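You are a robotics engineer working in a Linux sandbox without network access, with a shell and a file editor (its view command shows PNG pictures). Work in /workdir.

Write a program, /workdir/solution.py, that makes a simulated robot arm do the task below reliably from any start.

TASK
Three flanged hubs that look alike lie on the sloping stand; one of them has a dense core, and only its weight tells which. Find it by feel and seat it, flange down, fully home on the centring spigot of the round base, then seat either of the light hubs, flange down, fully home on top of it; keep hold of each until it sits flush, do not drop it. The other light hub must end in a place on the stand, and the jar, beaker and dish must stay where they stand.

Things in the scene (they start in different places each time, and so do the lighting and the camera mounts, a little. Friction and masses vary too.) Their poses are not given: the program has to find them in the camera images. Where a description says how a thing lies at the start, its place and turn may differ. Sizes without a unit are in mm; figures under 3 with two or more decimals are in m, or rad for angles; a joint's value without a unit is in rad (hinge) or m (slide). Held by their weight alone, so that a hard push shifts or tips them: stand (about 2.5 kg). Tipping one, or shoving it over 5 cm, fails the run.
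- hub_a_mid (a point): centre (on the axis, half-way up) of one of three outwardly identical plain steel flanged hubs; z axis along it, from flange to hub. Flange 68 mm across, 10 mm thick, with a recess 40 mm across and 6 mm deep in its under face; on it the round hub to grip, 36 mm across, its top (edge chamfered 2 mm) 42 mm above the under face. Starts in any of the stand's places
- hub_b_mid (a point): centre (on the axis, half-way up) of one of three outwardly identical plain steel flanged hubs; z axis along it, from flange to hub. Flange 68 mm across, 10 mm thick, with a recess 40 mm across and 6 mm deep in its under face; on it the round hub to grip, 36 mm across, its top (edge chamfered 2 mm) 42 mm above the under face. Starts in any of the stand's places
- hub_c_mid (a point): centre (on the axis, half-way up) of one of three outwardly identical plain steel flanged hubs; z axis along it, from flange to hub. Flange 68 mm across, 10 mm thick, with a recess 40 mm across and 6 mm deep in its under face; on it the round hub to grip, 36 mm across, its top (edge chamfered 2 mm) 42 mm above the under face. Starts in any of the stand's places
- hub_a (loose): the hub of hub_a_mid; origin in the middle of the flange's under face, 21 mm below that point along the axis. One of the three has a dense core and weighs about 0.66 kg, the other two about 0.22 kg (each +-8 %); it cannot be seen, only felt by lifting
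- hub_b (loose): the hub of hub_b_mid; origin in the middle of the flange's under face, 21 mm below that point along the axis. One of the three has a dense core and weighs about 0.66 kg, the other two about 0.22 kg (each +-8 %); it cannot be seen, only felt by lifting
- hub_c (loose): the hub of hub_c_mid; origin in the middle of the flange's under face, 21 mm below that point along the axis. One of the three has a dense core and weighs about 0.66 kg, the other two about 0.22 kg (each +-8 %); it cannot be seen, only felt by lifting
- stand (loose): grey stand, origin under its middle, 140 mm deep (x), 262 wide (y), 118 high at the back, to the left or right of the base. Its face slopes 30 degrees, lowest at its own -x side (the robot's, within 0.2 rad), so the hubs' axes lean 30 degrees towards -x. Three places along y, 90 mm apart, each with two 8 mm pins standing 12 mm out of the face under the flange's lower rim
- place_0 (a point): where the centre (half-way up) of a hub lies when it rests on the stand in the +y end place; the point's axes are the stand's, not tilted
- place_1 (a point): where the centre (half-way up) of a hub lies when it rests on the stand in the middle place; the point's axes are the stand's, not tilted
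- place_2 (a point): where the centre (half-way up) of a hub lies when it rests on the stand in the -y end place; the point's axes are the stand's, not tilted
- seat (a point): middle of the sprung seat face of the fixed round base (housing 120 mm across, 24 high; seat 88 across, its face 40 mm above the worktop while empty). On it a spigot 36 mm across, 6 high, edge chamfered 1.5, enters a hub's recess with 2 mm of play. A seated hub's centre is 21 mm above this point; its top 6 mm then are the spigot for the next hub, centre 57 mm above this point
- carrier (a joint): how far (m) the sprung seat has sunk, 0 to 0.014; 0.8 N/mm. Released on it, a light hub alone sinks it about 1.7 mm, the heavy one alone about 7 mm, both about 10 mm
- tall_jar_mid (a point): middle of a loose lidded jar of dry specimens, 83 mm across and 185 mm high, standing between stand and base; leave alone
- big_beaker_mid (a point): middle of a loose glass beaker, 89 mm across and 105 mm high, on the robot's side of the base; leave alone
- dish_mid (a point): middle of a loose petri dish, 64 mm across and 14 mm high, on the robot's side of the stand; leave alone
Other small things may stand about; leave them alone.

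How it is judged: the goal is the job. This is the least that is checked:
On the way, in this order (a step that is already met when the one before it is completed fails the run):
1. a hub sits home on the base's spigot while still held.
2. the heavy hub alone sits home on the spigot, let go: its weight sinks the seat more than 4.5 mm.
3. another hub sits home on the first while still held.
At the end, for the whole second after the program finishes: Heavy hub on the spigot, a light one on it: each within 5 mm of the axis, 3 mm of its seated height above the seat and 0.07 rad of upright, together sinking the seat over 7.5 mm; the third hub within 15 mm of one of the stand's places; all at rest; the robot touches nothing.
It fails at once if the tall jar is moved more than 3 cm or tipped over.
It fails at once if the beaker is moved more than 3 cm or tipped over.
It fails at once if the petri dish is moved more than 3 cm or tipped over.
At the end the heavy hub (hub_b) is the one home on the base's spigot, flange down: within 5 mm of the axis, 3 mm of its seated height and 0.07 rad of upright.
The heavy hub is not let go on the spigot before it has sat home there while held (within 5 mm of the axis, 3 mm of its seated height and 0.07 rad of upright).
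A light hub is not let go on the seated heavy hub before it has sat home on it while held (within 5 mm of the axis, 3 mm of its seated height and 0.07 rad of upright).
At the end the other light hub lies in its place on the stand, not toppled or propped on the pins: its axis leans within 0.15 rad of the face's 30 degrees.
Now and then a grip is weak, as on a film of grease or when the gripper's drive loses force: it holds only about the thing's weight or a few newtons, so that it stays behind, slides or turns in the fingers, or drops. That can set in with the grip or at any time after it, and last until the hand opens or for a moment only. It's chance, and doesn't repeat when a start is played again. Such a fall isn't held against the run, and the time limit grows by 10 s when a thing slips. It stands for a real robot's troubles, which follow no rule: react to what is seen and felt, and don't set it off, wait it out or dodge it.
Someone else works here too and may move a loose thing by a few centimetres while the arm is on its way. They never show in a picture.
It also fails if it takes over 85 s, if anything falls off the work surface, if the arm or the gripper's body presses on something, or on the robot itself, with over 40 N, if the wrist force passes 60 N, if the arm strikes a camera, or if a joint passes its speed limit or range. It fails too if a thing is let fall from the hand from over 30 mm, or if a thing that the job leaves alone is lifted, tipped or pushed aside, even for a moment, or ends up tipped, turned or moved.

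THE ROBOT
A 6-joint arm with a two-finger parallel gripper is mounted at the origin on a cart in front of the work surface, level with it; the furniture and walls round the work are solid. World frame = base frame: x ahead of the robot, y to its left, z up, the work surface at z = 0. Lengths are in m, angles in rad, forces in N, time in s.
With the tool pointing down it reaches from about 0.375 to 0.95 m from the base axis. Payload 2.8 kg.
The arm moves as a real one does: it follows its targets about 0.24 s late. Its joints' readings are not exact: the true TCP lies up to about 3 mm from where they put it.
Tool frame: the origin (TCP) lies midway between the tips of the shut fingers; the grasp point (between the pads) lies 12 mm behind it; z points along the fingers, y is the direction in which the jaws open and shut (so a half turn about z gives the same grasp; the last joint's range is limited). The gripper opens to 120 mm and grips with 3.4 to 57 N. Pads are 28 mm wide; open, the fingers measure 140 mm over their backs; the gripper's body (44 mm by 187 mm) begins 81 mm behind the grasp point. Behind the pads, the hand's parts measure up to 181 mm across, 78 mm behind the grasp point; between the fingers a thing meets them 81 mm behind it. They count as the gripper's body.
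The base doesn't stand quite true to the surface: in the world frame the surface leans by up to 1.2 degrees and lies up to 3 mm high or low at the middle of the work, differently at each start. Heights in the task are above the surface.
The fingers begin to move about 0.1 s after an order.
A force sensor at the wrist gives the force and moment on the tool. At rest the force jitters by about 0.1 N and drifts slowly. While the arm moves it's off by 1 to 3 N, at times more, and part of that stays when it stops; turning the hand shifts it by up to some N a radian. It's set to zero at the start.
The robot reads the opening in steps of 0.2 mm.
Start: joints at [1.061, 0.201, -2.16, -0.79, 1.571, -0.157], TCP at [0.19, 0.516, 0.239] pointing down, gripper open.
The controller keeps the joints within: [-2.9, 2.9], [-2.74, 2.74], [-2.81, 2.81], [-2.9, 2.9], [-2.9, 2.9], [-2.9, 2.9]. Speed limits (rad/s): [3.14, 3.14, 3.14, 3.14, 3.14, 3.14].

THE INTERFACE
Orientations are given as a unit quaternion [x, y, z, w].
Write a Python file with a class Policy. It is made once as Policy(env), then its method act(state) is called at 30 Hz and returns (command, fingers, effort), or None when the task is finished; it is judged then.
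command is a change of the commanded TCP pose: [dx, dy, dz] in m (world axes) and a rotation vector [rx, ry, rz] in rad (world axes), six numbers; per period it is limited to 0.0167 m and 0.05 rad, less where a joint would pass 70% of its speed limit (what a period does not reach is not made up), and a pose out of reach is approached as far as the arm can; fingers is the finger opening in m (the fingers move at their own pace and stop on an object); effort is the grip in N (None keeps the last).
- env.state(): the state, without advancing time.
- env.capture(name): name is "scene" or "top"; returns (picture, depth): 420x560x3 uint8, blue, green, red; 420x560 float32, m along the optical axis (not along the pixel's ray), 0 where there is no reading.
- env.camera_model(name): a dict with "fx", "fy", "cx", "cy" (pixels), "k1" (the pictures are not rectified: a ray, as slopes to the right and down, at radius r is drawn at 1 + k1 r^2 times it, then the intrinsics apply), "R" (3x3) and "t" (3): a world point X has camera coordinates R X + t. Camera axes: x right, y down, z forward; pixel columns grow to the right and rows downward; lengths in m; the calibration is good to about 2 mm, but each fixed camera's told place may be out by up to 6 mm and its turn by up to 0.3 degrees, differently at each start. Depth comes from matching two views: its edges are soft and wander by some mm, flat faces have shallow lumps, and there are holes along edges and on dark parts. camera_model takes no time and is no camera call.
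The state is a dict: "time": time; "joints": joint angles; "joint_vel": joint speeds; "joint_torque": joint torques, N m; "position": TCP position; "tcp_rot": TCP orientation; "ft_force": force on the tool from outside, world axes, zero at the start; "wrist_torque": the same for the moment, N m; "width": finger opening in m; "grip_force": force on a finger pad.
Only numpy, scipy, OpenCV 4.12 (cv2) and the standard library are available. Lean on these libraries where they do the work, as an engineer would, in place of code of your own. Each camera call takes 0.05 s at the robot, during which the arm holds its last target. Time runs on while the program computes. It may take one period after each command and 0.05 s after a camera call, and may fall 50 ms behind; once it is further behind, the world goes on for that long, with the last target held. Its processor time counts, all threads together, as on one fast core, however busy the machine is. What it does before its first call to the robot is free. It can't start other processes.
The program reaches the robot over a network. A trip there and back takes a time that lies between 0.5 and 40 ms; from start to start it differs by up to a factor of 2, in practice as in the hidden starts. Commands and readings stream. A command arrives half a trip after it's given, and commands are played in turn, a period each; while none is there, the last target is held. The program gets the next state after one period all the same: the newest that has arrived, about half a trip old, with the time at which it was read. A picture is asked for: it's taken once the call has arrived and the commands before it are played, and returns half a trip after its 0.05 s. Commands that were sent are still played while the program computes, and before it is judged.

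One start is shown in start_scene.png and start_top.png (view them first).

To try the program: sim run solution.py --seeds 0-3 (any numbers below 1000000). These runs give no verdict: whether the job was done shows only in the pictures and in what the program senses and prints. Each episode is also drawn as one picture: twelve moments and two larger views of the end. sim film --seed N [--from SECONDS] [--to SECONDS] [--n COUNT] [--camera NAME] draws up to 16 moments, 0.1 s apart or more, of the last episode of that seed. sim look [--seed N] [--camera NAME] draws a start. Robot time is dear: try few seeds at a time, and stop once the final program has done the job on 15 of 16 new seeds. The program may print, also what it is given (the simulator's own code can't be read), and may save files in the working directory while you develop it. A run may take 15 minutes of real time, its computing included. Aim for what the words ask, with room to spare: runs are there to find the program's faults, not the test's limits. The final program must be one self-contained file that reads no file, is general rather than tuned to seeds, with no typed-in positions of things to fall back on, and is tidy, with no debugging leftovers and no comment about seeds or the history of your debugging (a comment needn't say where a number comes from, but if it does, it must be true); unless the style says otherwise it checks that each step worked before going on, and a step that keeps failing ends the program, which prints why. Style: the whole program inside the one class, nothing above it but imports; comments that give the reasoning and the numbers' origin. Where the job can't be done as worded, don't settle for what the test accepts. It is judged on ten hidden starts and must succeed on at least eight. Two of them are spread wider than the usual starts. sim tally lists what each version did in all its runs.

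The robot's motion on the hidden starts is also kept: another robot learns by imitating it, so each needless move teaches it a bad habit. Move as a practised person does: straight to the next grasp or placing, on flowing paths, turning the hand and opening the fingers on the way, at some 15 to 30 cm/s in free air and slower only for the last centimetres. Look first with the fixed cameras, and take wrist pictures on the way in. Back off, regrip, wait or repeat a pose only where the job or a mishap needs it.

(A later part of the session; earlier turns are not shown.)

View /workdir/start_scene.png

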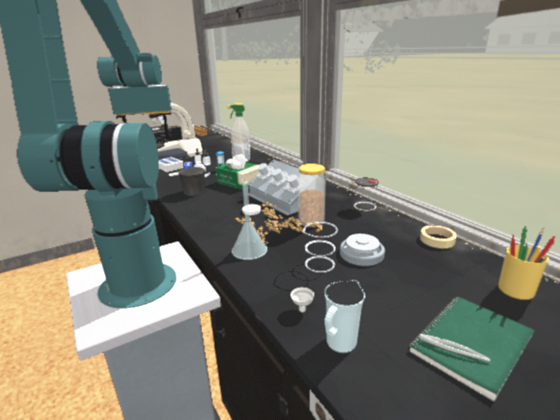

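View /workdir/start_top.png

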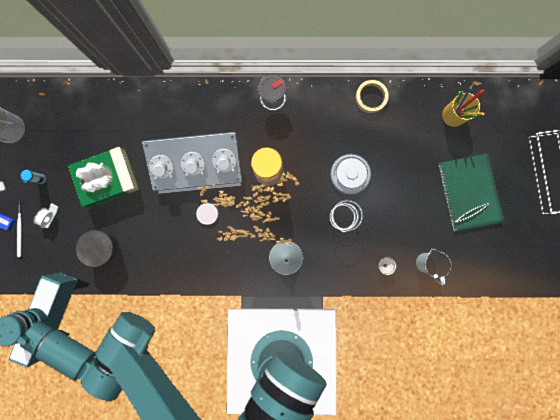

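```bash
cd /workdir; wc solution.py; cat -n solution.py | sed -n 1,520p
```

```bash
cd /workdir; cat -n solution.py | sed -n '521,1200p'; cat wrap.py inj.py
```

```text
 1146  8440 67400 solution.py
     1	import itertools
     2	
     3	import cv2
     4	import numpy as np
     5	from scipy import ndimage
     6	from scipy.interpolate import BSpline
     7	from scipy.optimize import least_squares, minimize
     8	from scipy.spatial import cKDTree
     9	from scipy.spatial.transform import Rotation, Slerp
    10	
    11	
    12	class Policy:
    13	    """Finds the heavy hub by hefting, seats it on the base, and seats a light hub on top.
    14	
    15	    The spigot leaves 2 mm of play, but the cameras may be a centimetre out. So the hand itself serves
    16	    as a calibration target: one Kalman filter fits the outlines of hand, stand and base in both
    17	    cameras. Weighing and seating are done by the wrist force.
    18	
    19	    The job is written as generators that yield one command per period. A pose is a pair
    20	    (position, rotation matrix).
    21	    """
    22	
    23	    class Failure(Exception):
    24	        """A step keeps failing; the text says why."""
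    25	
    26	    DT = 1 / 30
    27	    START = np.array([0.19, 0.516, 0.239])  # the TCP's target at the start, from the task
    28	
    29	    # From the task.
    30	    LIGHT, HEAVY = 0.22 * 9.81, 0.66 * 9.81
    31	    PLACES = (0.09, 0.0, -0.09)   # along the stand's y; the arm comes from +y, so that end is tried first
    32	    SEAT_HEIGHT = 0.040
    33	    STACK_STEP = 0.036            # from one seated hub's under face to the next one's
    34	    SPRING = 800.0                # N/m
    35	    PRELOAD = 0.8                 # N: each stated sinking is about 1 mm less than weight / spring
    36	
    37	    OPEN = 0.066                  # 15 mm of room on each side of the 36 mm hub
    38	    TIP_HEIGHT = 0.015            # of the fingertips over a hub's under face: 3 mm above the stand's pins
    39	    GRIP, LOOSE = 45.0, 4.0       # N: for carrying, and for letting a supported hub settle
    40	    SLIDING_PUSH = 3.5            # N: keeps a hub on the seat without reaching the spring's end stop
    41	    SPEED, ACCELERATION, TURN_RATE = 0.28, 0.7, 1.0
    42	    CLEARANCE = 0.03              # wanted between the arm and anything it must leave alone
    43	
    44	    # Fitted to the cameras' pictures of several starts. They are the edges as they appear there.
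    45	    FACE_HEIGHT = 0.081           # middle of the stand's face above the worktop; the hubs rest in line with it
    46	    FACE = (0.0753, 0.131)        # half its length and width
    47	    PANEL = (0.0209, 0.088, 0.183)         # white panel on the hand: half sizes, distance behind the TCP
    48	    BODY = (0.0211, 0.0917, 0.101, 0.170)  # the hand's box: half sizes, and a span of its side behind the TCP
    49	    BASE_RADIUS = 0.059
    50	    BASE_NEAR_RIM = {"top": 0.019, "scene": 0.0027}  # height at which the housing's near edge shows
    51	
    52	    # Fitted to logged joint angles and TCP poses: shoulder height, upper arm, forearm, sideways
    53	    # offset at joint 4, link from there to the wrist, and wrist to TCP.
    54	    LINKS = (0.3299, 0.4193, 0.369, 0.0862, 0.2, 0.2401)
    55	
    56	    # Layout of the estimate: each camera's error (turn, shift), the worktop (two slopes, height at
    57	    # MIDDLE), the stand (x, y, yaw), the base (x, y), and the true TCP less the reported one.
    58	    CAMERA = {"top": slice(0, 6), "scene": slice(6, 12)}
    59	    TABLE, STAND, BASE, HAND = slice(12, 15), slice(15, 18), slice(18, 20), slice(20, 23)
    60	    MIDDLE = np.array([0.55, 0.0])  # of the arm's reach on the bench
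    61	    CELL = 0.004                    # of the height map, a little over a top pixel (3 mm)
    62	    MAP_CORNER, MAP_SHAPE = np.array([0.16, -0.76]), (200, 380)
    63	
    64	    def __init__(self, env):
    65	        self.env = env
    66	        self.state = None
    67	        self.forces = []
    68	        self.target = None           # commanded TCP pose
    69	        self.fingers, self.effort = 0.12, self.GRIP
    70	        self.held = None             # origin and axis of the held hub, in the tool frame
    71	        self.hold_known = False      # whether those are good to a millimetre or two
    72	        self.zero = np.zeros(3)      # wrist force just before a contact
    73	        self.way_out = np.zeros(3)   # how to leave the spot where the last path ended
    74	        self.weights = {}            # place -> weight felt there; a hub is known by the place it started in
    75	        self.taken = set()           # hubs that are in the hand or seated
    76	        self.stray = None            # the hub, if any, that is no longer where it should be
    77	        self.searches = 0            # for stray hubs, so far
    78	        self.resyncs = 0             # times that the arm was not where it had been sent
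    79	        self.stack = None            # under face of the seated heavy hub, in reported coordinates
    80	        self.setup_vision()
    81	        self.steps = self.job()
    82	
    83	    def act(self, state):
    84	        self.state = state
    85	        self.forces = self.forces[-9:] + [np.array(state["ft_force"])]
    86	        try:
    87	            return next(self.steps), self.fingers, self.effort
    88	        except StopIteration:
    89	            print("Done: both hubs are seated.")
    90	        except self.Failure as why:
    91	            print("Stopped:", why)
    92	        return None
    93	
    94	    # ---------------------------------------------------------------- the job
    95	
    96	    def job(self):
    97	        # The arm sags a little below its first target, which is the stated start, pointing down.
    98	        x_axis = self.pose()[1][:, 0]
    99	        self.target = (self.START, Rotation.from_euler("xz", (np.pi, np.arctan2(x_axis[1], x_axis[0]))).as_matrix())
   100	        self.survey()
   101	        for heavy in (True, False):
   102	            for _ in range(3):
   103	                place = yield from self.fetch(heavy)
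   104	                if (yield from self.seat(heavy)):
   105	                    break
   106	                print("The hub slipped out of the fingers.")
   107	                self.taken.remove(place)
   108	                self.stray, self.held = place, None
   109	            else:
   110	                raise self.Failure("the hub keeps slipping out of the fingers")
   111	        yield from self.move_by(0.07 * self.up(), 0.2)
   112	        yield from self.wait(0.2)
   113	
   114	    def fetch(self, heavy):
   115	        """Hefts hubs until one of the wanted kind is in the hand, and returns which it is."""
   116	        for _ in range(9):
   117	            place = self.next_place(heavy)
   118	            astray = place == self.stray
   119	            if not (yield from self.grasp_stray() if astray else self.grasp_on_stand(place)):
   120	                continue
   121	            # Straight up, so that a hub that slips falls back where it was. 10 mm frees it but keeps it behind
   122	            # the pins; a stray one may lie on the sprung seat, which follows it up.
   123	            start = self.target[0]
   124	            kind = yield from self.heft(0.025 if astray else 0.010)
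   125	            if kind is None:
   126	                print("The hub does not hang as it should; gripping it again.")
   127	            else:
   128	                self.weights[place], self.stray = kind, None
   129	            if kind == (self.HEAVY if heavy else self.LIGHT):
   130	                self.taken.add(place)
   131	                self.way_out = self.up() * max(0.065, 0.15 - self.target[0][2])  # clear of the stand and its hubs
   132	                return place
   133	            if astray and kind is not None:
   134	                yield from self.return_to_stand(place)
   135	            else:
   136	                yield from self.put_down(start)
   137	        raise self.Failure("could not get a firm hold of a %s hub" % ("heavy" if heavy else "light"))
   138	
   139	    def next_place(self, heavy):
   140	        if self.stray is not None:
   141	            return self.stray
   142	        left = [place for place in self.PLACES if place not in self.taken]
   143	        if not heavy:
   144	            return min(left, key=lambda place: np.linalg.norm(self.place_origin(place)[:2] - self.x[self.BASE]))
   145	        if all(self.weights.get(place) == self.LIGHT for place in left):
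   146	            print("No hub felt heavy, so one slid in a weak grip; weighing again.")
   147	            self.weights = {}
   148	        return next(place for place in left if self.weights.get(place) != self.LIGHT)
   149	
   150	    def place_origin(self, place):
   151	        turn, middle = self.face(self.x)
   152	        return middle + place * turn[:, 1]
   153	
   154	    def grasp_on_stand(self, place):
   155	        """Goes to the hub in a place and grips it. False if that has to be begun again."""
   156	        origin, axes = self.place_origin(place), self.face(self.x)[0]
   157	        goal = self.plan_grasp(origin, axes, self.TIP_HEIGHT)
   158	        self.fingers = self.OPEN
   159	
   160	        def still_there():
   161	            # The last look before the fingers pass the hub's top: someone may have moved the stand.
   162	            self.track(self.env.capture("top"))
   163	            self.note("glance", (self.place_origin(place) - origin) * 1e3)
   164	            return np.linalg.norm(self.place_origin(place) - origin) < 0.007
   165	
   166	        outcome = yield from self.follow(self.route(goal, axes[:, 2], 0.06), glance=still_there)
   167	        if outcome == "arrived":
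   168	            self.fingers = 0.052
   169	            yield self.hold()
   170	            error = self.x[self.HAND].copy()
   171	            self.look(stand=True)
   172	            shift = self.place_origin(place) - origin - (self.x[self.HAND] - error)
   173	            self.note("at grasp", shift * 1e3, (self.pose()[0] - self.target[0]) * 1e3)
   174	            if np.linalg.norm(shift) > 0.01:
   175	                outcome, self.fingers = "moved", self.OPEN
   176	            elif (yield from self.close_on(self.place_origin(place), self.face(self.x)[0][:, 2], shift)):
   177	                self.hold_known = True
   178	                return True
   179	        if outcome == "moved":
   180	            print("The stand has been moved; following it.")
   181	        else:
   182	            print("The hub is not in its place.")
   183	            self.stray = place
   184	        return False
   185	
   186	    def close_on(self, origin, axis, shift):
   187	        """Closes the fingers on a hub while making a last small correction, and notes how it sits in them.
   188	        False, with the fingers open again, if they find no hub."""
   189	        self.fingers = 0.044
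   190	        yield from self.move_by(shift, 0.05, at_least=0.15)
   191	        self.zero = self.force(4)
   192	        self.fingers, self.effort = 0.0, self.GRIP
   193	        for _ in range(30):
   194	            yield self.hold()
   195	            if self.state["grip_force"] > 0.8 * self.GRIP or self.state["width"] < 0.025:
   196	                break
   197	        if not self.holding():
   198	            yield from self.release()
   199	            return False
   200	        position, turn = self.pose()
   201	        # The pads centre and square the hub across the jaws; the rest is as it lay.
   202	        offset = turn.T @ (origin - position - self.x[self.HAND]) * (1, 0, 1)
   203	        axis = turn.T @ axis * (1, 0, 1)
   204	        self.held = (offset, axis / np.linalg.norm(axis))
   205	        self.note("closed", offset * 1e3, self.force(2) - self.zero, self.state["width"])
   206	        return True
   207	
   208	    def heft(self, lift):
   209	        """Lifts the held hub a little and returns its weight, LIGHT or HEAVY, as soon as the load is that of
   210	        such a hub hanging freely. None if it never is: then the hub stays behind, slides or rubs."""
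   211	        start = self.pose()[0]
   212	        yield from self.move_by(lift * self.up(), 0.08)
   213	        for _ in range(30):
   214	            yield self.hold()
   215	            firm = self.holding() and self.state["grip_force"] > 0.5 * self.GRIP
   216	            if firm and (self.pose()[0] - start) @ self.up() > 0.55 * lift:
   217	                load = self.force(4) - self.zero
   218	                for weight, tolerance in ((self.LIGHT, 1.0), (self.HEAVY, 1.8)):
   219	                    if np.linalg.norm(load - (0, 0, -weight)) < tolerance:
   220	                        self.note("weighed", load, weight)
   221	                        return weight
   222	        self.note("unweighed", self.force(4) - self.zero, self.state["grip_force"], self.state["width"])
   223	        return None
   224	
   225	    def put_down(self, position):
   226	        # A light grip lets a hub that has slid down the pads slide back rather than be pressed on the stand.
   227	        self.effort = 15.0
   228	        yield from self.move_by(position - self.target[0], 0.06)
   229	        yield from self.wait(0.25)
   230	        yield from self.release()
   231	
   232	    def release(self):
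   233	        self.fingers, self.held = self.OPEN, None
   234	        for _ in range(30):
   235	            yield self.hold()
   236	            if self.state["width"] > 0.04:
   237	                return
   238	        raise self.Failure("the fingers do not open")
   239	
   240	    def holding(self):
   241	        return 0.03 < self.state["width"] < 0.041
   242	
   243	    def hub_origin(self):
   244	        """Middle of the held hub's under face, in reported coordinates."""
   245	        position, turn = self.pose()
   246	        return position + turn @ self.held[0]
   247	
   248	    def spigot(self, heavy):
   249	        """Where the held hub's under face lies when it is home but bears no load, in reported coordinates."""
   250	        if heavy:
   251	            return self.frame("base", self.x, None)[1] + self.SEAT_HEIGHT * self.up() - self.x[self.HAND]
   252	        return self.stack + self.STACK_STEP * self.up()
   253	
   254	    def seat(self, heavy):
   255	        """Carries the held hub over, presses it home and lets go. False if it is lost on the way."""
   256	        up, weight = self.up(), self.HEAVY if heavy else self.LIGHT
   257	        hover = 0.022  # clear of the 6 mm spigot even if the hub has slid well down the pads
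   258	        goal = self.plan_placing(self.spigot(heavy) + hover * up, up, onward=hover + 0.01)
   259	        if (yield from self.follow(self.route(goal, up, 0.06))) != "arrived":
   260	            return False
   261	        if heavy:
   262	            self.look(stand=False)
   263	            yield from self.wait(0.1)
   264	        self.zero = self.force(4)
   265	        aim = self.spigot(heavy)
< truncated lines 267-282 >
...he grip first lets the hub settle flush while it is still held.
   282	        self.effort = self.LOOSE
   283	        yield from self.wait(0.15)
   284	        yield from self.release()
   285	        return True
   286	
   287	    def pushing(self):
   288	        return (self.force(3) - self.zero) @ self.up()
   289	
   290	    def gap(self, heavy):
   291	        """How far the pressed hub is above home: about 0 on the seat, 6 mm on top of the spigot."""
   292	        sunk = max(self.pushing() - (self.PRELOAD if heavy else 0.0), 0.0) / self.SPRING
   293	        return (self.hub_origin() - self.spigot(heavy)) @ self.up() + sunk
   294	
   295	    def press_step(self, push):
   296	        """One period's move towards a given push. The spring is known, so the travel that the lagging
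   297	        arm has yet to make is counted in. Backing off is limited, lest it bounce on the spring's end stop."""
   298	        ahead = (self.pose()[0] - self.target[0]) @ self.up()
   299	        wanted = max((push - self.pushing()) / self.SPRING, -0.006)
   300	        return -self.up() * np.clip(0.3 * (wanted - ahead), -0.0013, 0.0013)
   301	
   302	    def flat(self, vector):
   303	        return vector - (vector @ self.up()) * self.up()
   304	
   305	    def side_force(self):
   306	        return self.flat(self.force(2) - self.zero)
   307	
   308	    def press(self, push, aim=None, side_limit=3.5, patience=15):
   309	        """Lowers the hub, over aim if given, until it bears with a steady push, giving way sideways to the
   310	        chamfer until the side force is under its limit or `patience` periods have passed.
   311	        False if it never bears, or if it is lost."""
   312	        steady = calm = 0
   313	        sideways = np.zeros(3) if aim is None else self.flat(aim - self.hub_origin())
   314	        for _ in range(105 + patience):
   315	            side = self.side_force()
   316	            # The arm is about 3 N/mm stiff; 1 mm/s per N (beyond 1.5 N of noise) is stable with its lag.
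   317	            step = side * max(0.0, 1 - 1.5 / (np.linalg.norm(side) + 1e-6)) * 0.001 * self.DT + 0.4 * sideways
   318	            sideways *= 0.6
   319	            # While it is still in the air, it comes down more briskly.
   320	            airborne = aim is not None and self.pushing() < 1 and (self.hub_origin() - aim) @ self.up() > 0.006
   321	            yield self.command(self.target[0] + step + self.press_step(9.0 if airborne else push))
   322	            if not self.holding():
   323	                return False
   324	            steady = steady + 1 if abs(self.pushing() - push) < 1.0 else 0
   325	            calm = calm + 1 if np.linalg.norm(side) < side_limit else 0
   326	            if min(steady, calm) >= 5 or steady >= patience:
   327	                return True
   328	        return False
   329	
   330	    def feel_home(self, push):
   331	        """For a hub that stopped too high: either it missed the spigot, or it has slid or turned in the fingers.
   332	        Height cannot tell these apart, so it is home only once the spigot stops it on three sides."""
   333	        for _ in range(4):
   334	            centre, captive = self.pose()[0], False
   335	            if (yield from self.press(self.SLIDING_PUSH)) and (yield from self.spiral()):
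   336	                inwards = self.side_force() / np.linalg.norm(self.side_force())
   337	                stops = [self.pose()[0]]
   338	                # These two headings end on stops a third of a turn apart.
   339	                for heading in Rotation.from_rotvec(np.outer((np.pi / 6, -np.pi / 2), self.up())).apply(inwards):
   340	                    # Two stacked hubs have 8 mm of play between them.
   341	                    if (yield from self.slide_to_stop(heading, 0.011)):
   342	                        stops.append(self.pose()[0])
   343	                        continue
   344	                    # A tilted hub's recess is open on its high side; its low side still finds the spigot.
   345	                    if (yield from self.slide_to_stop(-heading, 0.022)):
   346	                        centre = self.pose()[0]
   347	                    break
   348	                else:
   349	                    centre, captive = np.mean(stops, 0), True
   350	                self.note("stops", ((np.array(stops) - stops[0]) * 1e3).ravel())
   351	            if not self.holding():
   352	                return False
   353	            yield from self.move_by(self.flat(centre - self.target[0]), 0.05)
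   354	            # Pressed in a loose grip, a hub that has turned between the pads lies down flat.
   355	            # One that is wedged on the chamfer instead goes on pushing sideways.
   356	            self.effort = self.LOOSE
   357	            settled = yield from self.press(push + 1.0, side_limit=2.0, patience=60)
   358	            if captive and settled and np.linalg.norm(self.side_force()) < 3.0:
   359	                return True
   360	            self.effort = self.GRIP
   361	        raise self.Failure("the hub does not go onto the spigot")
   362	
   363	    def stopped_by(self, force):
   364	        """Whether a sideways force is more than friction (up to about 0.7 of the push) and noise explain."""
   365	        return force > 2.5 + 0.7 * max(self.pushing(), self.SLIDING_PUSH)
   366	
   367	    def spiral(self):
   368	        """Slides the lightly pressed hub in widening rounds, closer than the 4 mm of play, until it is stopped.
   369	        The arm's own friction swallows the first 3 mm or so of the radius."""
   370	        centre, angle = self.pose()[0], 0.0
   371	        while angle < 8 * np.pi and self.holding():
   372	            radius = 0.0045 + 0.003 * angle / (2 * np.pi)
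   373	            angle += 0.025 / radius * self.DT
   374	            spot = centre + radius * np.array([np.cos(angle), np.sin(angle), 0])
   375	            yield self.command(self.target[0] + 0.5 * self.flat(spot - self.target[0])
   376	                               + self.press_step(self.SLIDING_PUSH))
   377	            if self.stopped_by(np.linalg.norm(self.side_force())):
   378	                return True
   379	        return False
   380	
   381	    def slide_to_stop(self, heading, reach):
   382	        """Slides the lightly pressed hub until the spigot stops it. False if nothing does within reach."""
   383	        start = self.pose()[0]
   384	        for tick in range(int((reach + 0.012) / 0.015 / self.DT)):
   385	            spot = start + (0.002 + 0.015 * tick * self.DT) * heading
   386	            yield self.command(self.target[0] + 0.5 * self.flat(spot - self.target[0])
   387	                               + self.press_step(self.SLIDING_PUSH))
   388	            if tick > 8 and self.stopped_by(-self.side_force() @ heading):
   389	                return True
   390	            if (self.pose()[0] - start) @ heading > reach:
   391	                break
   392	        return False
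   393	
   394	    # ---------------------------------------------------------------- a hub that has gone astray
   395	
   396	    def grasp_stray(self):
   397	        """Moves the arm out of the cameras' way, finds the stray hub and grips it.
   398	        One that lies on its side is only stood up; then False is returned, as after a miss."""
   399	        self.searches += 1
   400	        if self.searches > 4:
   401	            raise self.Failure("the stray hub could not be picked up")
   402	        self.fingers, self.hold_known = self.OPEN, False
   403	        turns = Rotation.from_euler("xz", [(np.pi, yaw) for yaw in np.arange(12) * np.pi / 6]).as_matrix()
   404	        aside = self.best_pose(np.tile(self.START, (len(turns), 1)), turns, np.zeros((1, 3)), 0)
   405	        yield from self.follow(self.route(aside, self.up(), 0.01))
   406	        self.track(self.env.capture("top"))
   407	        others = [(self.place_origin(place), self.face(self.x)[0][:, 2])
   408	                  for place in self.PLACES if place != self.stray and place not in self.taken]
   409	        if self.stack is not None:
   410	            others.append((self.stack, self.up()))
   411	        origin, axis, around = self.locate_hub(others)
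   412	        if np.linalg.norm(origin[:2] - self.x[self.BASE]) < 0.015 and axis @ self.up() > 0.9:
   413	            # Steel on steel shows its tilt badly, but this near the spigot a hub lies almost flat.
   414	            origin, axis = origin + 0.025 * (axis - self.up()), self.up()
   415	        tilt = np.degrees(np.arccos(np.clip(axis @ self.up(), -1, 1)))
   416	        print("The hub lies at %s mm, tilted by %.0f degrees." % ((1000 * origin).round(), tilt))
   417	        if tilt > 145:
   418	            raise self.Failure("the fallen hub lies upside down, and this program cannot turn it over")
   419	        # Its z along the hub, and its x up the slope of the flange.
   420	        axes = Rotation.align_vectors([axis, self.up() + (0.05, 0, 0)], [(0, 0, 1), (1, 0, 0)], (np.inf, 1))[0]
   421	        self.set_obstacles(around)
   422	        if tilt < 65:
   423	            goal = self.plan_grasp(origin, axes.as_matrix(), self.TIP_HEIGHT + 0.002)
   424	        else:
   425	            goal = self.plan_side_grasp(origin, axes.as_matrix())
   426	        # The long way in and out clears whatever the hub has rolled against.
   427	        path = self.route(goal, -goal[1][:, 2], 0.07 + max(0.0, 0.085 - goal[0][2]))
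   428	        self.set_obstacles()
   429	        if (yield from self.follow(path)) != "arrived":
   430	            return False
   431	        if not (yield from self.close_on(origin, axis, np.zeros(3))):
   432	            return False
   433	        if tilt >= 65:
   434	            yield from self.stand_up(origin, axis)
   435	        return tilt < 65
   436	
   437	    def plan_side_grasp(self, origin, axes):
   438	        """TCP pose for gripping a lying hub from above, jaws level and fingers square to it, clear of the flange."""
   439	        along = -axes[:, 0]
   440	        turns = np.array([np.c_[np.cross(jaws, along), jaws, along] for jaws in (axes[:, 1], -axes[:, 1])])
   441	        # The tips pass the axis by 8 mm only, to stay off the worktop.
   442	        position = origin + 0.03 * axes[:, 2] + 0.008 * along - self.x[self.HAND]
   443	        return self.best_pose(np.array([position] * 2), turns, -0.04 * np.array([0 * along, along]), 0)
   444	
   445	    def stand_up(self, origin, axis):
   446	        """Turns a hub that was lying to 40 degrees from upright and sets its rim on the worktop. Its centre of
   447	        mass, about 16 mm up, is then well inside the rim, so it settles on its flange when let go."""
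   448	        up, level = self.up(), axis * (1, 1, 0) / np.linalg.norm(axis[:2])
   449	        tilt = np.radians(40)
   450	        spot = self.on_table((origin + 0.016 * axis)[:2], 0.0, self.x)[1] + (0.034 * np.sin(tilt) + 0.004) * up
   451	        goal = self.plan_placing(spot - self.x[self.HAND], np.cos(tilt) * up + np.sin(tilt) * level, spin_about=up)
   452	        self.way_out = 0.06 * up
   453	        yield from self.follow(self.route(goal, up, 0.06))
   454	        yield from self.release()
   455	        yield from self.wait(0.3)
   456	        self.way_out = -0.08 * goal[1][:, 2]
   457	
   458	    def return_to_stand(self, place):
   459	        """Lays the held hub in its place, from a little uphill so that it misses the pins."""
   460	        axes = self.face(self.x)[0]
   461	        origin = self.place_origin(place) + 0.005 * axes[:, 0] + 0.008 * axes[:, 2] - self.x[self.HAND]
   462	        if (yield from self.follow(self.route(self.plan_placing(origin, axes[:, 2]), axes[:, 2], 0.06))) == "arrived":
   463	            yield from self.put_down(self.target[0] - 0.007 * axes[:, 2])
   464	        else:
   465	            self.stray, self.held = place, None
   466	
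   467	    # ---------------------------------------------------------------- moving
   468	
   469	    def pose(self, state=None):
   470	        state = state or self.state
   471	        return np.array(state["position"]), Rotation.from_quat(state["tcp_rot"]).as_matrix()
   472	
   473	    def force(self, count):
   474	        return np.mean(self.forces[-count:], 0)
   475	
   476	    def up(self):
   477	        return self.frame("base", self.x, None)[0][:, 2]
   478	
   479	    def command(self, position, turn=None):
   480	        turn = self.target[1] if turn is None else turn
   481	        step = np.r_[position - self.target[0], Rotation.from_matrix(turn @ self.target[1].T).as_rotvec()]
   482	        self.target = (position, turn)
   483	        return step
   484	
   485	    @staticmethod
   486	    def hold():
   487	        return np.zeros(6)
   488	
   489	    def wait(self, seconds):
   490	        for _ in range(round(seconds / self.DT)):
   491	            yield self.hold()
   492	
   493	    def move_by(self, shift, speed, at_least=0.2):
   494	        """A short straight move that eases in and out, with about this peak speed."""
   495	        start = self.target[0]
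   496	        count = int(np.ceil(max(1.5 * np.linalg.norm(shift) / speed, at_least) / self.DT))
   497	        for u in np.arange(1, count + 1) / count:
   498	            yield self.command(start + shift * u * u * (3 - 2 * u))
   499	
   500	    def arm(self, positions, turns):
   501	        """For some TCP poses: the joints that can near their limits (1, 3, 6), and the wrist's joint centres."""
   502	        height, upper, fore, offset, link, tool = self.LINKS
   503	        along, across = turns[:, :, 2], turns[:, :, 0]
   504	        wrist = positions - tool * along
   505	        q1 = np.arctan2(wrist[:, 1], wrist[:, 0]) - np.arcsin(offset / np.hypot(wrist[:, 0], wrist[:, 1]))
   506	        side = np.c_[-np.sin(q1), np.cos(q1), 0 * q1]
   507	        outward = np.cross(along, side)
   508	        outward /= np.linalg.norm(outward, axis=1, keepdims=True)
   509	        knuckle = wrist - link * outward
   510	        span = np.linalg.norm(knuckle - offset * side - (0, 0, height), axis=1)
   511	        q3 = -np.arccos(np.clip((span ** 2 - upper ** 2 - fore ** 2) / (2 * upper * fore), -1, 1))
   512	        q6 = np.arctan2((np.cross(outward, across) * along).sum(1), (outward * across).sum(1))
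   513	        return np.c_[q1, q3, q6], wrist, knuckle, side
   514	
   515	    def clearance(self, positions, turns):
   516	        """For each TCP pose, the room between the obstacles and the arm, which is covered with spheres."""
   517	        joints, wrist, knuckle, side = self.arm(positions, turns)
   518	        hand = [(x, y, z, 0.01) for x in (-0.007, 0.007) for y in (-0.036, 0.036) for z in (-0.007, -0.03, -0.06)]
   519	        if self.held is not None:
   520	            hand += [(x, y, 0.008, 0.015) for x, y, _ in self.rings((0.021, 0))[::2]]  # the hub's flange
```

```text
   521	        hand += [(0, y, z, 0.029) for y in np.linspace(-0.076, 0.076, 5) for z in (-0.112, -0.16)]
   522	        hand = np.array(hand)
   523	        # Joint 4's housing is the lowest part of the arm when the hand leans towards the robot.
   524	        links = [knuckle + u * (wrist - knuckle) for u in (0.25, 0.5, 0.75, 1.0)]
   525	        links += [knuckle + u * side for u in np.linspace(-0.11, 0.02, 5)]
   526	        centres = np.concatenate([positions[:, None] + hand[:, :3] @ turns.transpose(0, 2, 1), np.stack(links, 1)], 1)
   527	        distance = self.obstacles.query(centres, distance_upper_bound=0.11)[0]
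   528	        room = (np.minimum(distance, 0.11) - np.r_[hand[:, 3], [0.042] * 4, [0.05] * 5]).min(1)
   529	        # The same housing must keep off the robot's own column and the worktop, and the elbow off its limit.
   530	        column = (knuckle * np.c_[side[:, 1], -side[:, 0], 0 * room]).sum(1) - 0.135
   531	        return np.minimum.reduce([room, column, knuckle[:, 2] - 0.06, 0.4 * (joints[:, 1] + 2.76)])
   532	
   533	    def best_pose(self, positions, turns, sweep, cost):
   534	        """The cheapest candidate, once turning the hand, the last joint's range and any lack of room
   535	        (at the candidate shifted by each vector of sweep) are counted."""
   536	        room = np.min([self.clearance(positions + shift, turns) for shift in sweep], 0)
   537	        change = Rotation.from_matrix(turns @ self.target[1].T).as_rotvec()
   538	        joints = self.arm(positions, turns)[0]
   539	        now = self.arm(self.target[0][None], self.target[1][None])[0][0]
   540	        # Joint 6 takes up what joint 1 turns and the hand does not; it cannot wrap round.
   541	        reached = now[2] + joints[:, 0] - now[0] - change[:, 2]
   542	        barred = (abs(joints[:, 2]) > 2.65) | (abs(reached - joints[:, 2]) > 2)
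   543	        cost = cost + 0.6 * np.linalg.norm(change, axis=1) + 150 * np.maximum(self.CLEARANCE - room, 0) + 100 * barred
   544	        best = cost.argmin()
   545	        self.note("plan", best, cost[best], room[best] * 1e3, joints[best])
   546	        if room[best] < 0 or barred[best]:
   547	            raise self.Failure("there is no room for the hand at %s" % positions[best].round(3))
   548	        return positions[best], turns[best]
   549	
   550	    def plan_grasp(self, origin, axes, tip_height):
   551	        """TCP pose for gripping a hub with these axes (z along it, x up the slope).
   552	
   553	        Best is the hand in line with the hub and the jaws closing up and down the slope: the wide body then
   554	        keeps off the jar, and the hub's weight cannot turn it between the pads. Where the arm lacks room,
   555	        the hand is spun about the hub and leant about the jaws' axis."""
   556	        spin, lean = np.radians(np.meshgrid(np.arange(0, 360, 15), (0, -12, 12, -24, 24))).reshape(2, -1)
   557	        turns = axes @ Rotation.from_euler("ZXY", np.c_[spin + np.pi / 2, np.full_like(spin, np.pi), lean]).as_matrix()
   558	        # The grasp point, 12 mm behind the TCP, goes on the hub's axis; leaning lowers a corner of the 28 mm pads.
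   559	        height = tip_height + 0.012 * np.cos(lean) + 0.014 * abs(np.sin(lean))
   560	        positions = origin + height[:, None] * axes[:, 2] + 0.012 * turns[:, :, 2] - self.x[self.HAND]
   561	        cost = 1.2 * abs(np.sin(spin)) + 2.5 * abs(lean)
   562	        return self.best_pose(positions, turns, (np.zeros(3), 0.04 * axes[:, 2], 0.04 * self.up()), cost)
   563	
   564	    def plan_placing(self, origin, axis, onward=0.0, spin_about=None):
   565	        """TCP pose that gives the held hub this origin and axis, with room to go `onward` down the axis."""
   566	        spin_about = axis if spin_about is None else spin_about
   567	        nearest = Rotation.align_vectors([axis], [self.target[1] @ self.held[1]])[0].as_matrix() @ self.target[1]
   568	        turns = Rotation.from_rotvec(np.outer(np.radians(np.arange(-165, 181, 15)), spin_about)).as_matrix() @ nearest
   569	        return self.best_pose(origin - turns @ self.held[0], turns, np.outer((-onward, 0.02), spin_about), 0)
   570	
   571	    def route(self, goal, axis, lead):
   572	        """A smooth path to goal, as positions and rotations. It leaves along the axis on which the last
   573	        path arrived, arrives along `axis`, and arches in between no higher than the obstacles demand."""
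   574	        start, end = self.target[0], goal[0]
   575	        head = [start, start + 0.3 * self.way_out, start + self.way_out]
   576	        tail = [end + lead * axis, end + 0.3 * lead * axis, end]
   577	        turning = Slerp((0, 1), Rotation.from_matrix([self.target[1], goal[1]]))
   578	        # Two via points make an arch. 0.17 carries a hub well over the stand (0.13 with its hubs) and the
   579	        # beaker; bowing away from the robot keeps the folded arm off its column.
   580	        arches = []
   581	        for height, share, bow in itertools.product((0.17, 0.22, 0.27), (0.3, 0.17, 0.05), (0, 0.06, 0.12)):
   582	            vias = head[2] + np.outer((share, 1 - share), tail[0] - head[2])
   583	            vias[:, :2] *= 1 + bow / np.linalg.norm(vias[:, :2], axis=1, keepdims=True)
   584	            vias[:, 2] = np.maximum(vias[:, 2], height)
   585	            length = np.linalg.norm(np.diff([head[2], *vias, tail[0]], axis=0), axis=1).sum()
   586	            arches.append((length + 0.5 * bow, list(vias)))
   587	        arches = [vias for _, vias in sorted(arches, key=lambda arch: arch[0])]
   588	        if np.linalg.norm(tail[0] - head[2]) < 0.2:  # a hop along the stand needs none
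   589	            arches.insert(0, [])
   590	        best = (-np.inf,)
   591	        for arch in arches:
   592	            points = np.array(head + arch + tail)
   593	            knots = np.r_[0, 0, np.linspace(0, 1, len(points) - 1), 1, 1]
   594	            positions = BSpline(knots, points, 2)(np.linspace(0, 1, 121))
   595	            run = np.r_[0, np.linalg.norm(np.diff(positions, axis=0), axis=1).cumsum()]
   596	            # The hand turns only while the fingers are clear of both ends.
   597	            first, last = min(0.5 * np.linalg.norm(self.way_out), 0.3 * run[-1]), max(run[-1] - 0.04, 0.7 * run[-1])
   598	            u = np.clip((run - first) / (last - first), 0, 1)
   599	            turns = turning(0.5 * u + 0.5 * u * u * (3 - 2 * u)).as_matrix()
   600	            room = self.clearance(positions[::3], turns[::3])
   601	            # No path can have more room than its ends have.
   602	            spare = room.min() + 0.002 - min(self.CLEARANCE, room[:4].min(), room[-4:].min())
   603	            if spare > best[0]:
   604	                best = (spare, room.min(), (positions, turns))
   605	            if spare >= 0:
   606	                break
   607	        self.note("route", best[0] * 1e3, best[1] * 1e3, best[2][0][:, 2].max())
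   608	        if best[0] < 0 and best[1] < 0:
   609	            raise self.Failure("there is no free path to %s" % end.round(3))
   610	        self.way_out = lead * axis
   611	        return best[2]
   612	
   613	    def follow(self, path, glance=None):
   614	        """Runs along a path, briskly but slowing for the last centimetres, and says how that ended: "arrived",
   615	        "lost" (the held hub), "moved" (if glance(), called 45 mm from the end, is False) or "blocked"."""
   616	        positions, turns = path
   617	        rotations = Rotation.from_matrix(turns)
   618	        steps = np.maximum(np.linalg.norm(np.diff(positions, axis=0), axis=1), 1e-6)
   619	        left = np.r_[steps[::-1].cumsum()[::-1], 0]
   620	        # 1.5 rad/s keeps the joints under the 70 % of their limit at which commands would be cut short.
   621	        slowest = np.maximum((rotations[1:] * rotations[:-1].inv()).magnitude() / self.TURN_RATE,
   622	                             abs(np.diff(self.arm(positions, turns)[0], axis=0)).max(1) / 1.5)
   623	        speed = np.minimum(self.SPEED, 0.045 + 2.5 * left)
   624	        speed[1:] = np.minimum(speed[1:], steps / np.maximum(slowest, 1e-6))
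   625	        speed[[0, -1]] = 0.02
   626	        for i in range(len(steps)):
   627	            speed[i + 1] = min(speed[i + 1], np.sqrt(speed[i] ** 2 + 2 * self.ACCELERATION * steps[i]))
   628	        for i in reversed(range(len(steps))):
   629	            speed[i] = min(speed[i], np.sqrt(speed[i + 1] ** 2 + 2 * self.ACCELERATION * steps[i]))
   630	        times = np.r_[0, (2 * steps / (speed[1:] + speed[:-1])).cumsum()]
   631	        ticks = np.linspace(0, times[-1], int(times[-1] / self.DT) + 2)[1:]
   632	        turns = Slerp(times, rotations)(ticks).as_matrix()
   633	        positions = np.stack([np.interp(ticks, times, column) for column in positions.T], 1)
   634	        # The last pose is repeated for 0.3 s, until the lagging arm has caught up.
   635	        schedule = list(zip(positions, turns, np.interp(ticks, times, left)))
   636	        calm = self.force(3)
   637	        for position, turn, remaining in schedule + schedule[-1:] * 9:
   638	            if remaining > 0.045:
   639	                calm = self.force(3)
   640	            elif glance:
   641	                if not glance():
   642	                    self.way_out = self.way_out / 4
   643	                    return "moved"
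   644	                glance = None
   645	            elif self.held is None and np.linalg.norm(self.force(1) - calm) > 8:
   646	                # The target is ahead of the arm, so it is drawn back at once.
   647	                yield from self.move_by(self.pose()[0] + self.way_out / 3 - self.target[0], 0.4, at_least=0.1)
   648	                return "blocked"
   649	            if self.held is not None and not self.holding():
   650	                self.way_out = 0.04 * self.up()
   651	                return "lost"
   652	            yield self.command(position, turn)
   653	        # Commands are relative, and what the controller cut short it never makes up.
   654	        for _ in range(15):
   655	            position, turn = self.pose()
   656	            if (np.linalg.norm(position - self.target[0]) < 0.006
   657	                    and Rotation.from_matrix(turn @ self.target[1].T).magnitude() < 0.03):
   658	                return "arrived"
   659	            yield self.hold()
   660	        if self.resyncs >= 2:
   661	            raise self.Failure("the arm does not follow its commands")
   662	        self.resyncs += 1
   663	        goal, self.target = self.target, self.pose()
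   664	        share = np.linspace(0, 1, 20)
   665	        turns = Slerp((0, 1), Rotation.from_matrix([self.target[1], goal[1]]))(share).as_matrix()
   666	        return (yield from self.follow((np.linspace(self.target[0], goal[0], len(share)), turns)))
   667	
   668	    # ---------------------------------------------------------------- seeing
   669	
   670	    def setup_vision(self):
   671	        self.rays = {}
   672	        self.models = {name: self.env.camera_model(name) for name in self.CAMERA}
   673	        row, col = np.mgrid[:420, :560].astype(np.float32)
   674	        for name, m in self.models.items():
   675	            right, down = (col - m["cx"]) / m["fx"], (row - m["cy"]) / m["fy"]
   676	            stretch = 1 + m["k1"] * (right ** 2 + down ** 2)  # k1 is so small that one step undoes it
   677	            self.rays[name] = np.dstack([right / stretch, down / stretch, np.ones_like(row)]).astype(np.float32)
   678	        # The spreads are about half the bounds that the task gives.
   679	        self.x = np.zeros(23)
   680	        self.cov = np.diag(np.r_[([0.0025] * 3 + [0.003] * 3) * 2, 0.012, 0.012, 0.002,
   681	                                 0.01, 0.01, 0.05, 0.01, 0.01, [0.0012] * 3] ** 2)
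   682	        self.hand_seen_at = self.START
   683	        self.first_depths = self.scenery = self.jar = self.obstacles = None
   684	
   685	    def survey(self):
   686	        """First look: finds the stand, the base and the obstacles, and registers both cameras to the hand."""
   687	        for _ in range(3):
   688	            shots = {name: self.env.capture(name) for name in self.CAMERA}
   689	            clouds = {name: self.cloud(name, shot[1]) for name, shot in shots.items()}
   690	            heights = self.height_map(clouds["top"])
   691	            stand, score = self.find_stand(heights, self.MIDDLE, (0.24, 0.48), 0.0)
   692	            # Spigot, seat, housing and the bare worktop round it.
   693	            shape = self.rings((0.012, 0.043), (0.033, 0.039), (0.053, 0.024), (0.072, 0.0))
   694	            base, base_score = self.match(heights, shape, self.MIDDLE, (0.28, 0.52), [0.0], 2)
   695	            if min(score, base_score) > 0.3:
   696	                break
   697	        else:
   698	            raise self.Failure("the %s is not to be seen" % ("stand" if score < base_score else "base"))
   699	        self.x[self.STAND], self.x[self.BASE] = stand, base[:2]
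   700	        self.jar = self.find_jar(heights, (stand[:2] + base[:2]) / 2, (0.2, 0.2), 0.3)
   701	        planes = {name: self.plane_spots(name, cloud) for name, cloud in clouds.items()}
   702	        for name, spots in planes.items():
   703	            self.fit_table(name, spots)
   704	        hand = self.pose(self.env.state())
   705	        counts = [self.fit_edges(name, shot, ("stand", "base", "hand"), hand, 6) for name, shot in shots.items()]
   706	        self.note("survey", score, base_score, counts, self.x * 1e3)
   707	        if min(found for found, _ in counts[0].values()) < 10:
   708	            raise self.Failure("outlines are missing in the top picture: %s" % counts[0])
   709	        self.first_depths = {name: shot[1] for name, shot in shots.items()}
   710	        self.map_obstacles(shots, hand)
   711	
   712	    def map_obstacles(self, shots, hand):
   713	        """Keeps what stands tall on the bench, apart from the stand, the base and the hand."""
   714	        turn, middle = self.face(self.x)
   715	        above, beside = (self.cloud(name, shots[name][1]) for name in ("top", "scene"))
   716	        above = above[(above[:, 2] > 0.04) & (above[:, 2] < 0.3) & (above[:, 0] < 0.82)]
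   717	        # The depth's soft edges smear the stand by up to 2 cm.
   718	        on_stand = (abs((above - middle) @ turn) < (0.13, 0.151, 0.08)).all(1) & (above[:, 2] < 0.145)
   719	        above = above[~on_stand & (np.linalg.norm(above[:, :2] - hand[0][:2], axis=1) > 0.16)
   720	                      & (np.linalg.norm(above[:, :2] - self.x[self.BASE], axis=1) > 0.07)]
   721	        # Only the side view shows the tips of thin things, but its soft edges trail false points behind
   722	        # them. So its points count only near ground where the top view shows something, and are moved onto it.
   723	        wall = beside[(beside[:, 0] > 0.83) & (beside[:, 2] > 0.07) & (beside[:, 2] < 0.45)][::5]
< truncated lines 204-455 >
...spots):
   976	        """Ties a camera's tilt to the worktop's. Depth is biased by some mm, so its height counts for little."""
   977	        def residual(x):
   978	            turn, centre = self.camera(name, x)
   979	            points = spots @ turn + centre
   980	            off = points[:, 2] - np.c_[points[:, :2] - self.MIDDLE, np.ones(3)] @ x[self.TABLE]
   981	            return np.r_[off[0] / 0.006, (off[1:] - off[0]) / 0.0008]
   982	        self.update(residual, (self.x, self.cov))
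   983	
   984	    def height_map(self, points, stride=1):
   985	        """Heights over the worktop seen in the same cloud, which cancels the depth's bias; NaN where nothing
   986	        was read or the arm is in the way. A thinned cloud's points each fill stride by stride cells."""
   987	        plane = self.fit_plane(points)
   988	        height = points[:, 2] - (points[:, :2] - self.MIDDLE) @ plane[:2] - plane[2]
   989	        cells = np.floor((points[:, :2] - self.MAP_CORNER) / self.CELL + 1 - stride / 2).astype(int)
   990	        keep = (cells >= 0).all(1) & (cells < np.subtract(self.MAP_SHAPE, stride)).all(1) & (height < 0.2)
   991	        heights = np.full(self.MAP_SHAPE, np.nan, np.float32)
   992	        for i, j in np.ndindex(stride, stride):
   993	            heights[cells[keep, 0] + i, cells[keep, 1] + j] = height[keep]
   994	        return heights
   995	
   996	    def match(self, heights, shape, centre, reach, yaws, stride):
   997	        """Best (x, y, yaw) near centre for a shape given as (x, y, height) samples, and its score:
   998	        1 if every sample agrees with the height map, 0 if all are hidden, -1 if none agrees."""
   999	        span = [np.arange(-int(r / self.CELL / stride), int(r / self.CELL / stride) + 1) * stride for r in reach]
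  1000	        spots = np.stack(np.meshgrid(*span), -1).reshape(-1, 2)
  1001	        spots += np.rint((centre - self.MAP_CORNER) / self.CELL).astype(int)
  1002	        flat, best = (self.MAP_SHAPE[1], 1), (None, -np.inf)
  1003	        heights = np.where(heights < max(0.15, shape[:, 2].max() + 0.015), heights, np.nan)  # higher is the arm
  1004	        for yaw in yaws:
  1005	            offsets = np.rint(Rotation.from_euler("z", yaw).apply(shape)[:, :2] / self.CELL).astype(int)
  1006	            seen = heights.take((spots @ flat)[:, None] + offsets @ flat, mode="clip")
  1007	            score = np.nansum(1 - np.minimum(abs(seen - shape[:, 2].astype(np.float32)) / 0.012, 2), 1) / len(shape)
  1008	            if score.max() > best[1]:
  1009	                best = (np.r_[spots[score.argmax()] * self.CELL + self.MAP_CORNER, yaw], float(score.max()))
  1010	        return best
  1011	
  1012	    def stand_shape(self):
  1013	        """The face round the hubs, and bare worktop beside and before it."""
  1014	        face = [(u, y) for u in (-0.058, 0.045, 0.063) for y in np.linspace(-0.12, 0.12, 9)]
  1015	        face += [(u, y) for u in (-0.06, -0.038, 0.03, 0.045, 0.063) for y in (-0.124, 0.124)]
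  1016	        around = [(u, y, 0.0) for u in np.linspace(-0.05, 0.05, 5) for y in (-0.142, 0.142)]
  1017	        around += [(-0.083, y, 0.0) for y in np.linspace(-0.12, 0.12, 7)]
  1018	        return np.array([(u * np.cos(np.pi / 6), y, self.FACE_HEIGHT + u / 2) for u, y in face] + around)
  1019	
  1020	    @staticmethod
  1021	    def rings(*profile):
  1022	        """Samples of a round thing, from (radius, height) pairs."""
  1023	        return np.array([(r * np.cos(a), r * np.sin(a), h) for r, h in profile for a in np.arange(12) * np.pi / 6])
  1024	
  1025	    def outline(self, part, name, eye):
  1026	        """Points on those edges of a part that show well in a camera at `eye`, and the edges' directions,
  1027	        which run anticlockwise round the part as the camera sees it. All is in the part's frame."""
  1028	        if part == "base":
  1029	            # A cylinder's outline is its far upper rim and its near lower one.
  1030	            angle = (np.arange(48) + 0.5) * np.pi / 24
  1031	            if name == "scene":  # the seat hides the middle of the far rim
  1032	                angle = angle[np.cos(angle) < 0.5]
  1033	            height = np.where(np.cos(angle) > 0, 0.024, self.BASE_NEAR_RIM[name])
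  1034	            angle = angle + np.arctan2(-eye[1], -eye[0])
  1035	            return (np.c_[self.BASE_RADIUS * np.cos(angle), self.BASE_RADIUS * np.sin(angle), height],
  1036	                    np.c_[-np.sin(angle), np.cos(angle), 0 * angle])
  1037	        lines = []
  1038	        if part == "stand":
  1039	            length, width = self.FACE
  1040	            a, b, c, d = (length, -width, 0), (length, width, 0), (-length, width, 0), (-length, -width, 0)
  1041	            # From above the foot plate blurs the lower edge; from the side the window sill blurs the upper.
  1042	            lines, count = [(b, c), (d, a), (a, b) if name == "top" else (c, d)], 24
  1043	        elif name == "top":
  1044	            # The two ends of the hand's white panel, which stick out from under the wrist.
  1045	            (width, length, back), count = self.PANEL, 10
  1046	            for s in (1, -1):
  1047	                corners = [(-s * width, s * 0.04, -back), (-s * width, s * length, -back),
  1048	                           (s * width, s * length, -back), (s * width, s * 0.04, -back)]
  1049	                lines += zip(corners, corners[1:])
  1050	        else:
  1051	            # The outline of the hand's box, but for its back face, which the white panel blurs.
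  1052	            (width, length, front, back), count = self.BODY, 14
  1053	            corners = [(width, -length), (width, length), (-width, length), (-width, -length)]
  1054	            facing = [eye[0] > width, eye[1] > length, eye[0] < -width, eye[1] < -length]
  1055	            for i, corner in enumerate(corners):
  1056	                here, behind = (*corner, -front), (*corner, -back)
  1057	                if facing[i] and eye[2] < -front:
  1058	                    lines.append(((*corners[(i + 1) % 4], -front), here))
  1059	                if facing[i] != facing[i - 1]:
  1060	                    lines.append((here, behind) if facing[i] else (behind, here))
  1061	        lines = np.array(lines, float)
  1062	        along = lines[:, 1] - lines[:, 0]
  1063	        points = lines[:, :1] + along[:, None] * np.linspace(0.1, 0.9, count)[:, None]
  1064	        return points.reshape(-1, 3), np.repeat(along / np.linalg.norm(along, axis=1, keepdims=True), count, 0)
  1065	
  1066	    @staticmethod
  1067	    def contrast(part, name, picture):
  1068	        """The channel in which a part is brighter than its surroundings."""
  1069	        blue, green, red = cv2.split(picture)
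  1070	        if part != "hand":
  1071	            return blue  # steel against a black bench and brown crumbs
  1072	        if name == "top":
  1073	            return red   # white on teal
  1074	        return 3 * (np.minimum(blue, green).astype(np.int16) - red)  # teal on anything
  1075	
  1076	    @staticmethod
  1077	    def edge_slopes(channel, pixels, normals):
  1078	        """How fast a channel darkens outwards at some pixels, per pixel."""
  1079	        inner, outer = (ndimage.map_coordinates(channel, [p[..., 1], p[..., 0]], float, order=1, mode="nearest")
  1080	                        for p in (pixels - 0.6 * normals, pixels + 0.6 * normals))
  1081	        return (inner - outer) / 1.2
  1082	
  1083	    def find_edges(self, part, name, channel, nearest, hand, reach):
  1084	        """Where a part's outline really is in a picture, about `reach` pixels at most from where it is expected.
  1085	        Returns the points found (in the part's frame), their pixels, their normals, and how many were in view."""
  1086	        turn, origin = self.frame(part, self.x, hand)
  1087	        points, along = self.outline(part, name, turn.T @ (self.camera(name, self.x)[1] - origin))
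  1088	        pixels, distance = self.project(name, points @ turn.T + origin, self.x)
  1089	        tangent = self.project(name, (points + 0.001 * along) @ turn.T + origin, self.x)[0] - pixels
  1090	        normals = tangent[:, ::-1] * (-1, 1) / np.linalg.norm(tangent, axis=1, keepdims=True)
  1091	        visible = ndimage.map_coordinates(nearest, pixels.T[::-1], order=0) > distance - 0.045
  1092	        points, pixels, normals = points[visible], pixels[visible], normals[visible]
  1093	        if reach and visible.any():
  1094	            # The whole outline is shifted first, so that single points do not catch on neighbouring edges.
  1095	            shifts = np.mgrid[-reach:reach + 1, -reach:reach + 1].reshape(2, -1).T
  1096	            slopes = self.edge_slopes(channel, pixels + shifts[:, None], normals)
  1097	            pixels = pixels + shifts[(np.tanh(slopes / 40).mean(1) - 0.002 * np.hypot(*shifts.T)).argmax()]
  1098	        steps = np.arange(-2, 2.01, 0.25)
  1099	        slopes = self.edge_slopes(channel, pixels[:, None] + steps[:, None] * normals[:, None], normals[:, None])
  1100	        peak = slopes.max(1, keepdims=True)
  1101	        found = (peak[:, 0] > 15) & (abs(steps[slopes.argmax(1)]) < 1.7)
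  1102	        weight = np.maximum(slopes - 0.6 * peak, 0)[found]
  1103	        offset = weight @ steps / weight.sum(1)
  1104	        return points[found], pixels[found] + offset[:, None] * normals[found], normals[found], len(points)
  1105	
  1106	    def fit_edges(self, name, shot, parts, hand, reach):
  1107	        """Corrects the estimate from the parts' outlines in one picture; returns, for each, how many points were
  1108	        found and how many were in view. Neighbouring points share their errors, so each is trusted to one pixel only."""
  1109	        prior = (self.x, self.cov)
  1110	        channels = {part: self.contrast(part, name, shot[0]) for part in parts}
  1111	        # An edge is hidden if something well in front of it is read within two pixels.
  1112	        nearest = cv2.erode(np.where(shot[1] > 0, shot[1], np.float32(9)), np.ones((5, 5)))
  1113	        for search in (reach, 0):
  1114	            edges = {part: self.find_edges(part, name, channels[part], nearest, hand, search) for part in parts}
  1115	            used = [part for part in parts if len(edges[part][0]) >= 10]
  1116	            if not used:
  1117	                break
  1118	            pixels, normals = (np.concatenate([edges[part][i] for part in used]) for i in (1, 2))
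  1119	
  1120	            def residual(x):
  1121	                frames = [self.frame(part, x, hand) for part in used]
  1122	                points = np.concatenate([edges[part][0] @ turn.T + origin
  1123	                                         for part, (turn, origin) in zip(used, frames)])
  1124	                return ((self.project(name, points, x)[0] - pixels) * normals).sum(1)
  1125	            self.update(residual, prior)
  1126	        return {part: (len(edges[part][0]), edges[part][3]) for part in parts}
  1127	
  1128	    def update(self, residual, prior):
  1129	        """One Kalman step from prior = (estimate, covariance), linearised about the present estimate.
  1130	        The residuals are in units of their noise; outliers are weighted down."""
  1131	        r = residual(self.x)
  1132	        jacobian = np.stack([residual(self.x + 1e-5 * unit) - r for unit in np.eye(len(self.x))], 1) / 1e-5
  1133	        information, weight = np.linalg.inv(prior[1]), np.ones(len(r))
  1134	        for _ in range(6):
  1135	            total = information + jacobian.T @ (jacobian * weight[:, None])
  1136	            step = np.linalg.solve(total, information @ (prior[0] - self.x) - jacobian.T @ (weight * r))
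  1137	            weight = 1 / (1 + (2 * (r + jacobian @ step)) ** 2)
  1138	        self.x, self.cov = self.x + step, np.linalg.inv(total)
  1139	
  1140	    def loosen(self, block, spread):
  1141	        """Lets a part of the estimate change by about this much."""
  1142	        self.cov = self.cov.copy()
  1143	        self.cov[block, block] += np.diag(np.square(spread))
  1144	
  1145	    def note(self, *args):
  1146	        pass

import pickle as _pk, time as _tm
np.set_printoptions(precision=1, suppress=True, linewidth=220)
_P = Policy
class _Env:
    def __init__(s, env): s.e = env; s.pics = []
    def camera_model(s, n): return s.e.camera_model(n)
    def state(s): return s.e.state()
    def capture(s, n):
        r = s.e.capture(n); s.pics.append((n, s.e.state(), r)); return r
class Policy(_P):
    def __init__(s, env):
        s.log = []; s.notes = []; _P.__init__(s, _Env(env))
    def note(s, *a):
        t = '%5.2f ' % s.state['time'] + ' '.join('%.3f' % x if isinstance(x, float) else str(x) for x in a)
        s.notes.append(t)
        if a[0] not in ('track', 'crowd', 'look', 'route', 'survey', 'closed', 'hover', 'jar', 'beaker', 'plan'): print(t)
    def act(s, st):
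        try: r = _P.act(s, st)
        except Exception:
            import traceback; print(traceback.format_exc()); r = None
        if st['time'] > 83: r = None
        s.log.append(dict(st, p=s.target[0], w=s.fingers, e=s.effort))
        if r is None:
            for n in ('top', 'scene'): s.env.capture(n)
            f = '/workdir/data/r_%d.pkl' % int(_tm.time() * 1000); print(f)
            _pk.dump(dict(log=s.log, pics=s.env.pics, m=s.models, x=s.x, notes=s.notes), open(f, 'wb'))
        return r
import random
_Q = Policy
class Policy(_Q):
    mode = None; done = False
    def survey(s):
        _Q.survey(s)
        s.mode = random.choice(MODES); print('MODE', s.mode)
        if 'stand' in s.mode:
            a = random.uniform(0, 6.3); s.x[s.STAND] += (.035*np.cos(a), .035*np.sin(a), random.uniform(-.1,.1))
    def seat(s, heavy):
        a = random.uniform(0, 6.3)
        if 'miss' in s.mode:
            s.held = (s.held[0] + .006*np.array([np.cos(a), np.sin(a), 0]), s.held[1]); print('miss', a)
        if 'tilt' in s.mode:
            R = Rotation.from_rotvec([0, random.choice([-.2,.2]), 0]); g = np.array([0,0,-.012])
            s.held = (g + R.apply(s.held[0]-g), R.apply(s.held[1]))
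        if 'side' in s.mode and not s.done and not heavy:
            s.done = True; F = s.face(s.x)[0]
            yield from s.move_by(F @ [0,0,.02], .1); yield from s.move_by(F @ [-.075,0,0], .15)
            yield from s.wait(.3); yield from s.release(); s.way_out = .05*s.up()
            return False
        if 'slide' in s.mode: s.held = (s.held[0] - .008*s.held[1]*-1, s.held[1])
        g = _Q.seat(s, heavy); k = 0
        at = random.randint(12, 75) if 'drop' in s.mode and not s.done and (not heavy or random.random() < .5) else -99
        while True:
            try: c = next(g)
            except StopIteration as e: return e.value
            k += 1
            if k == at: s.fingers = .0375; s.done = True; s.note('DROP', heavy, s.pose()[0]*1e3)
            if k == at + 9: s.fingers = 0
            yield c
```

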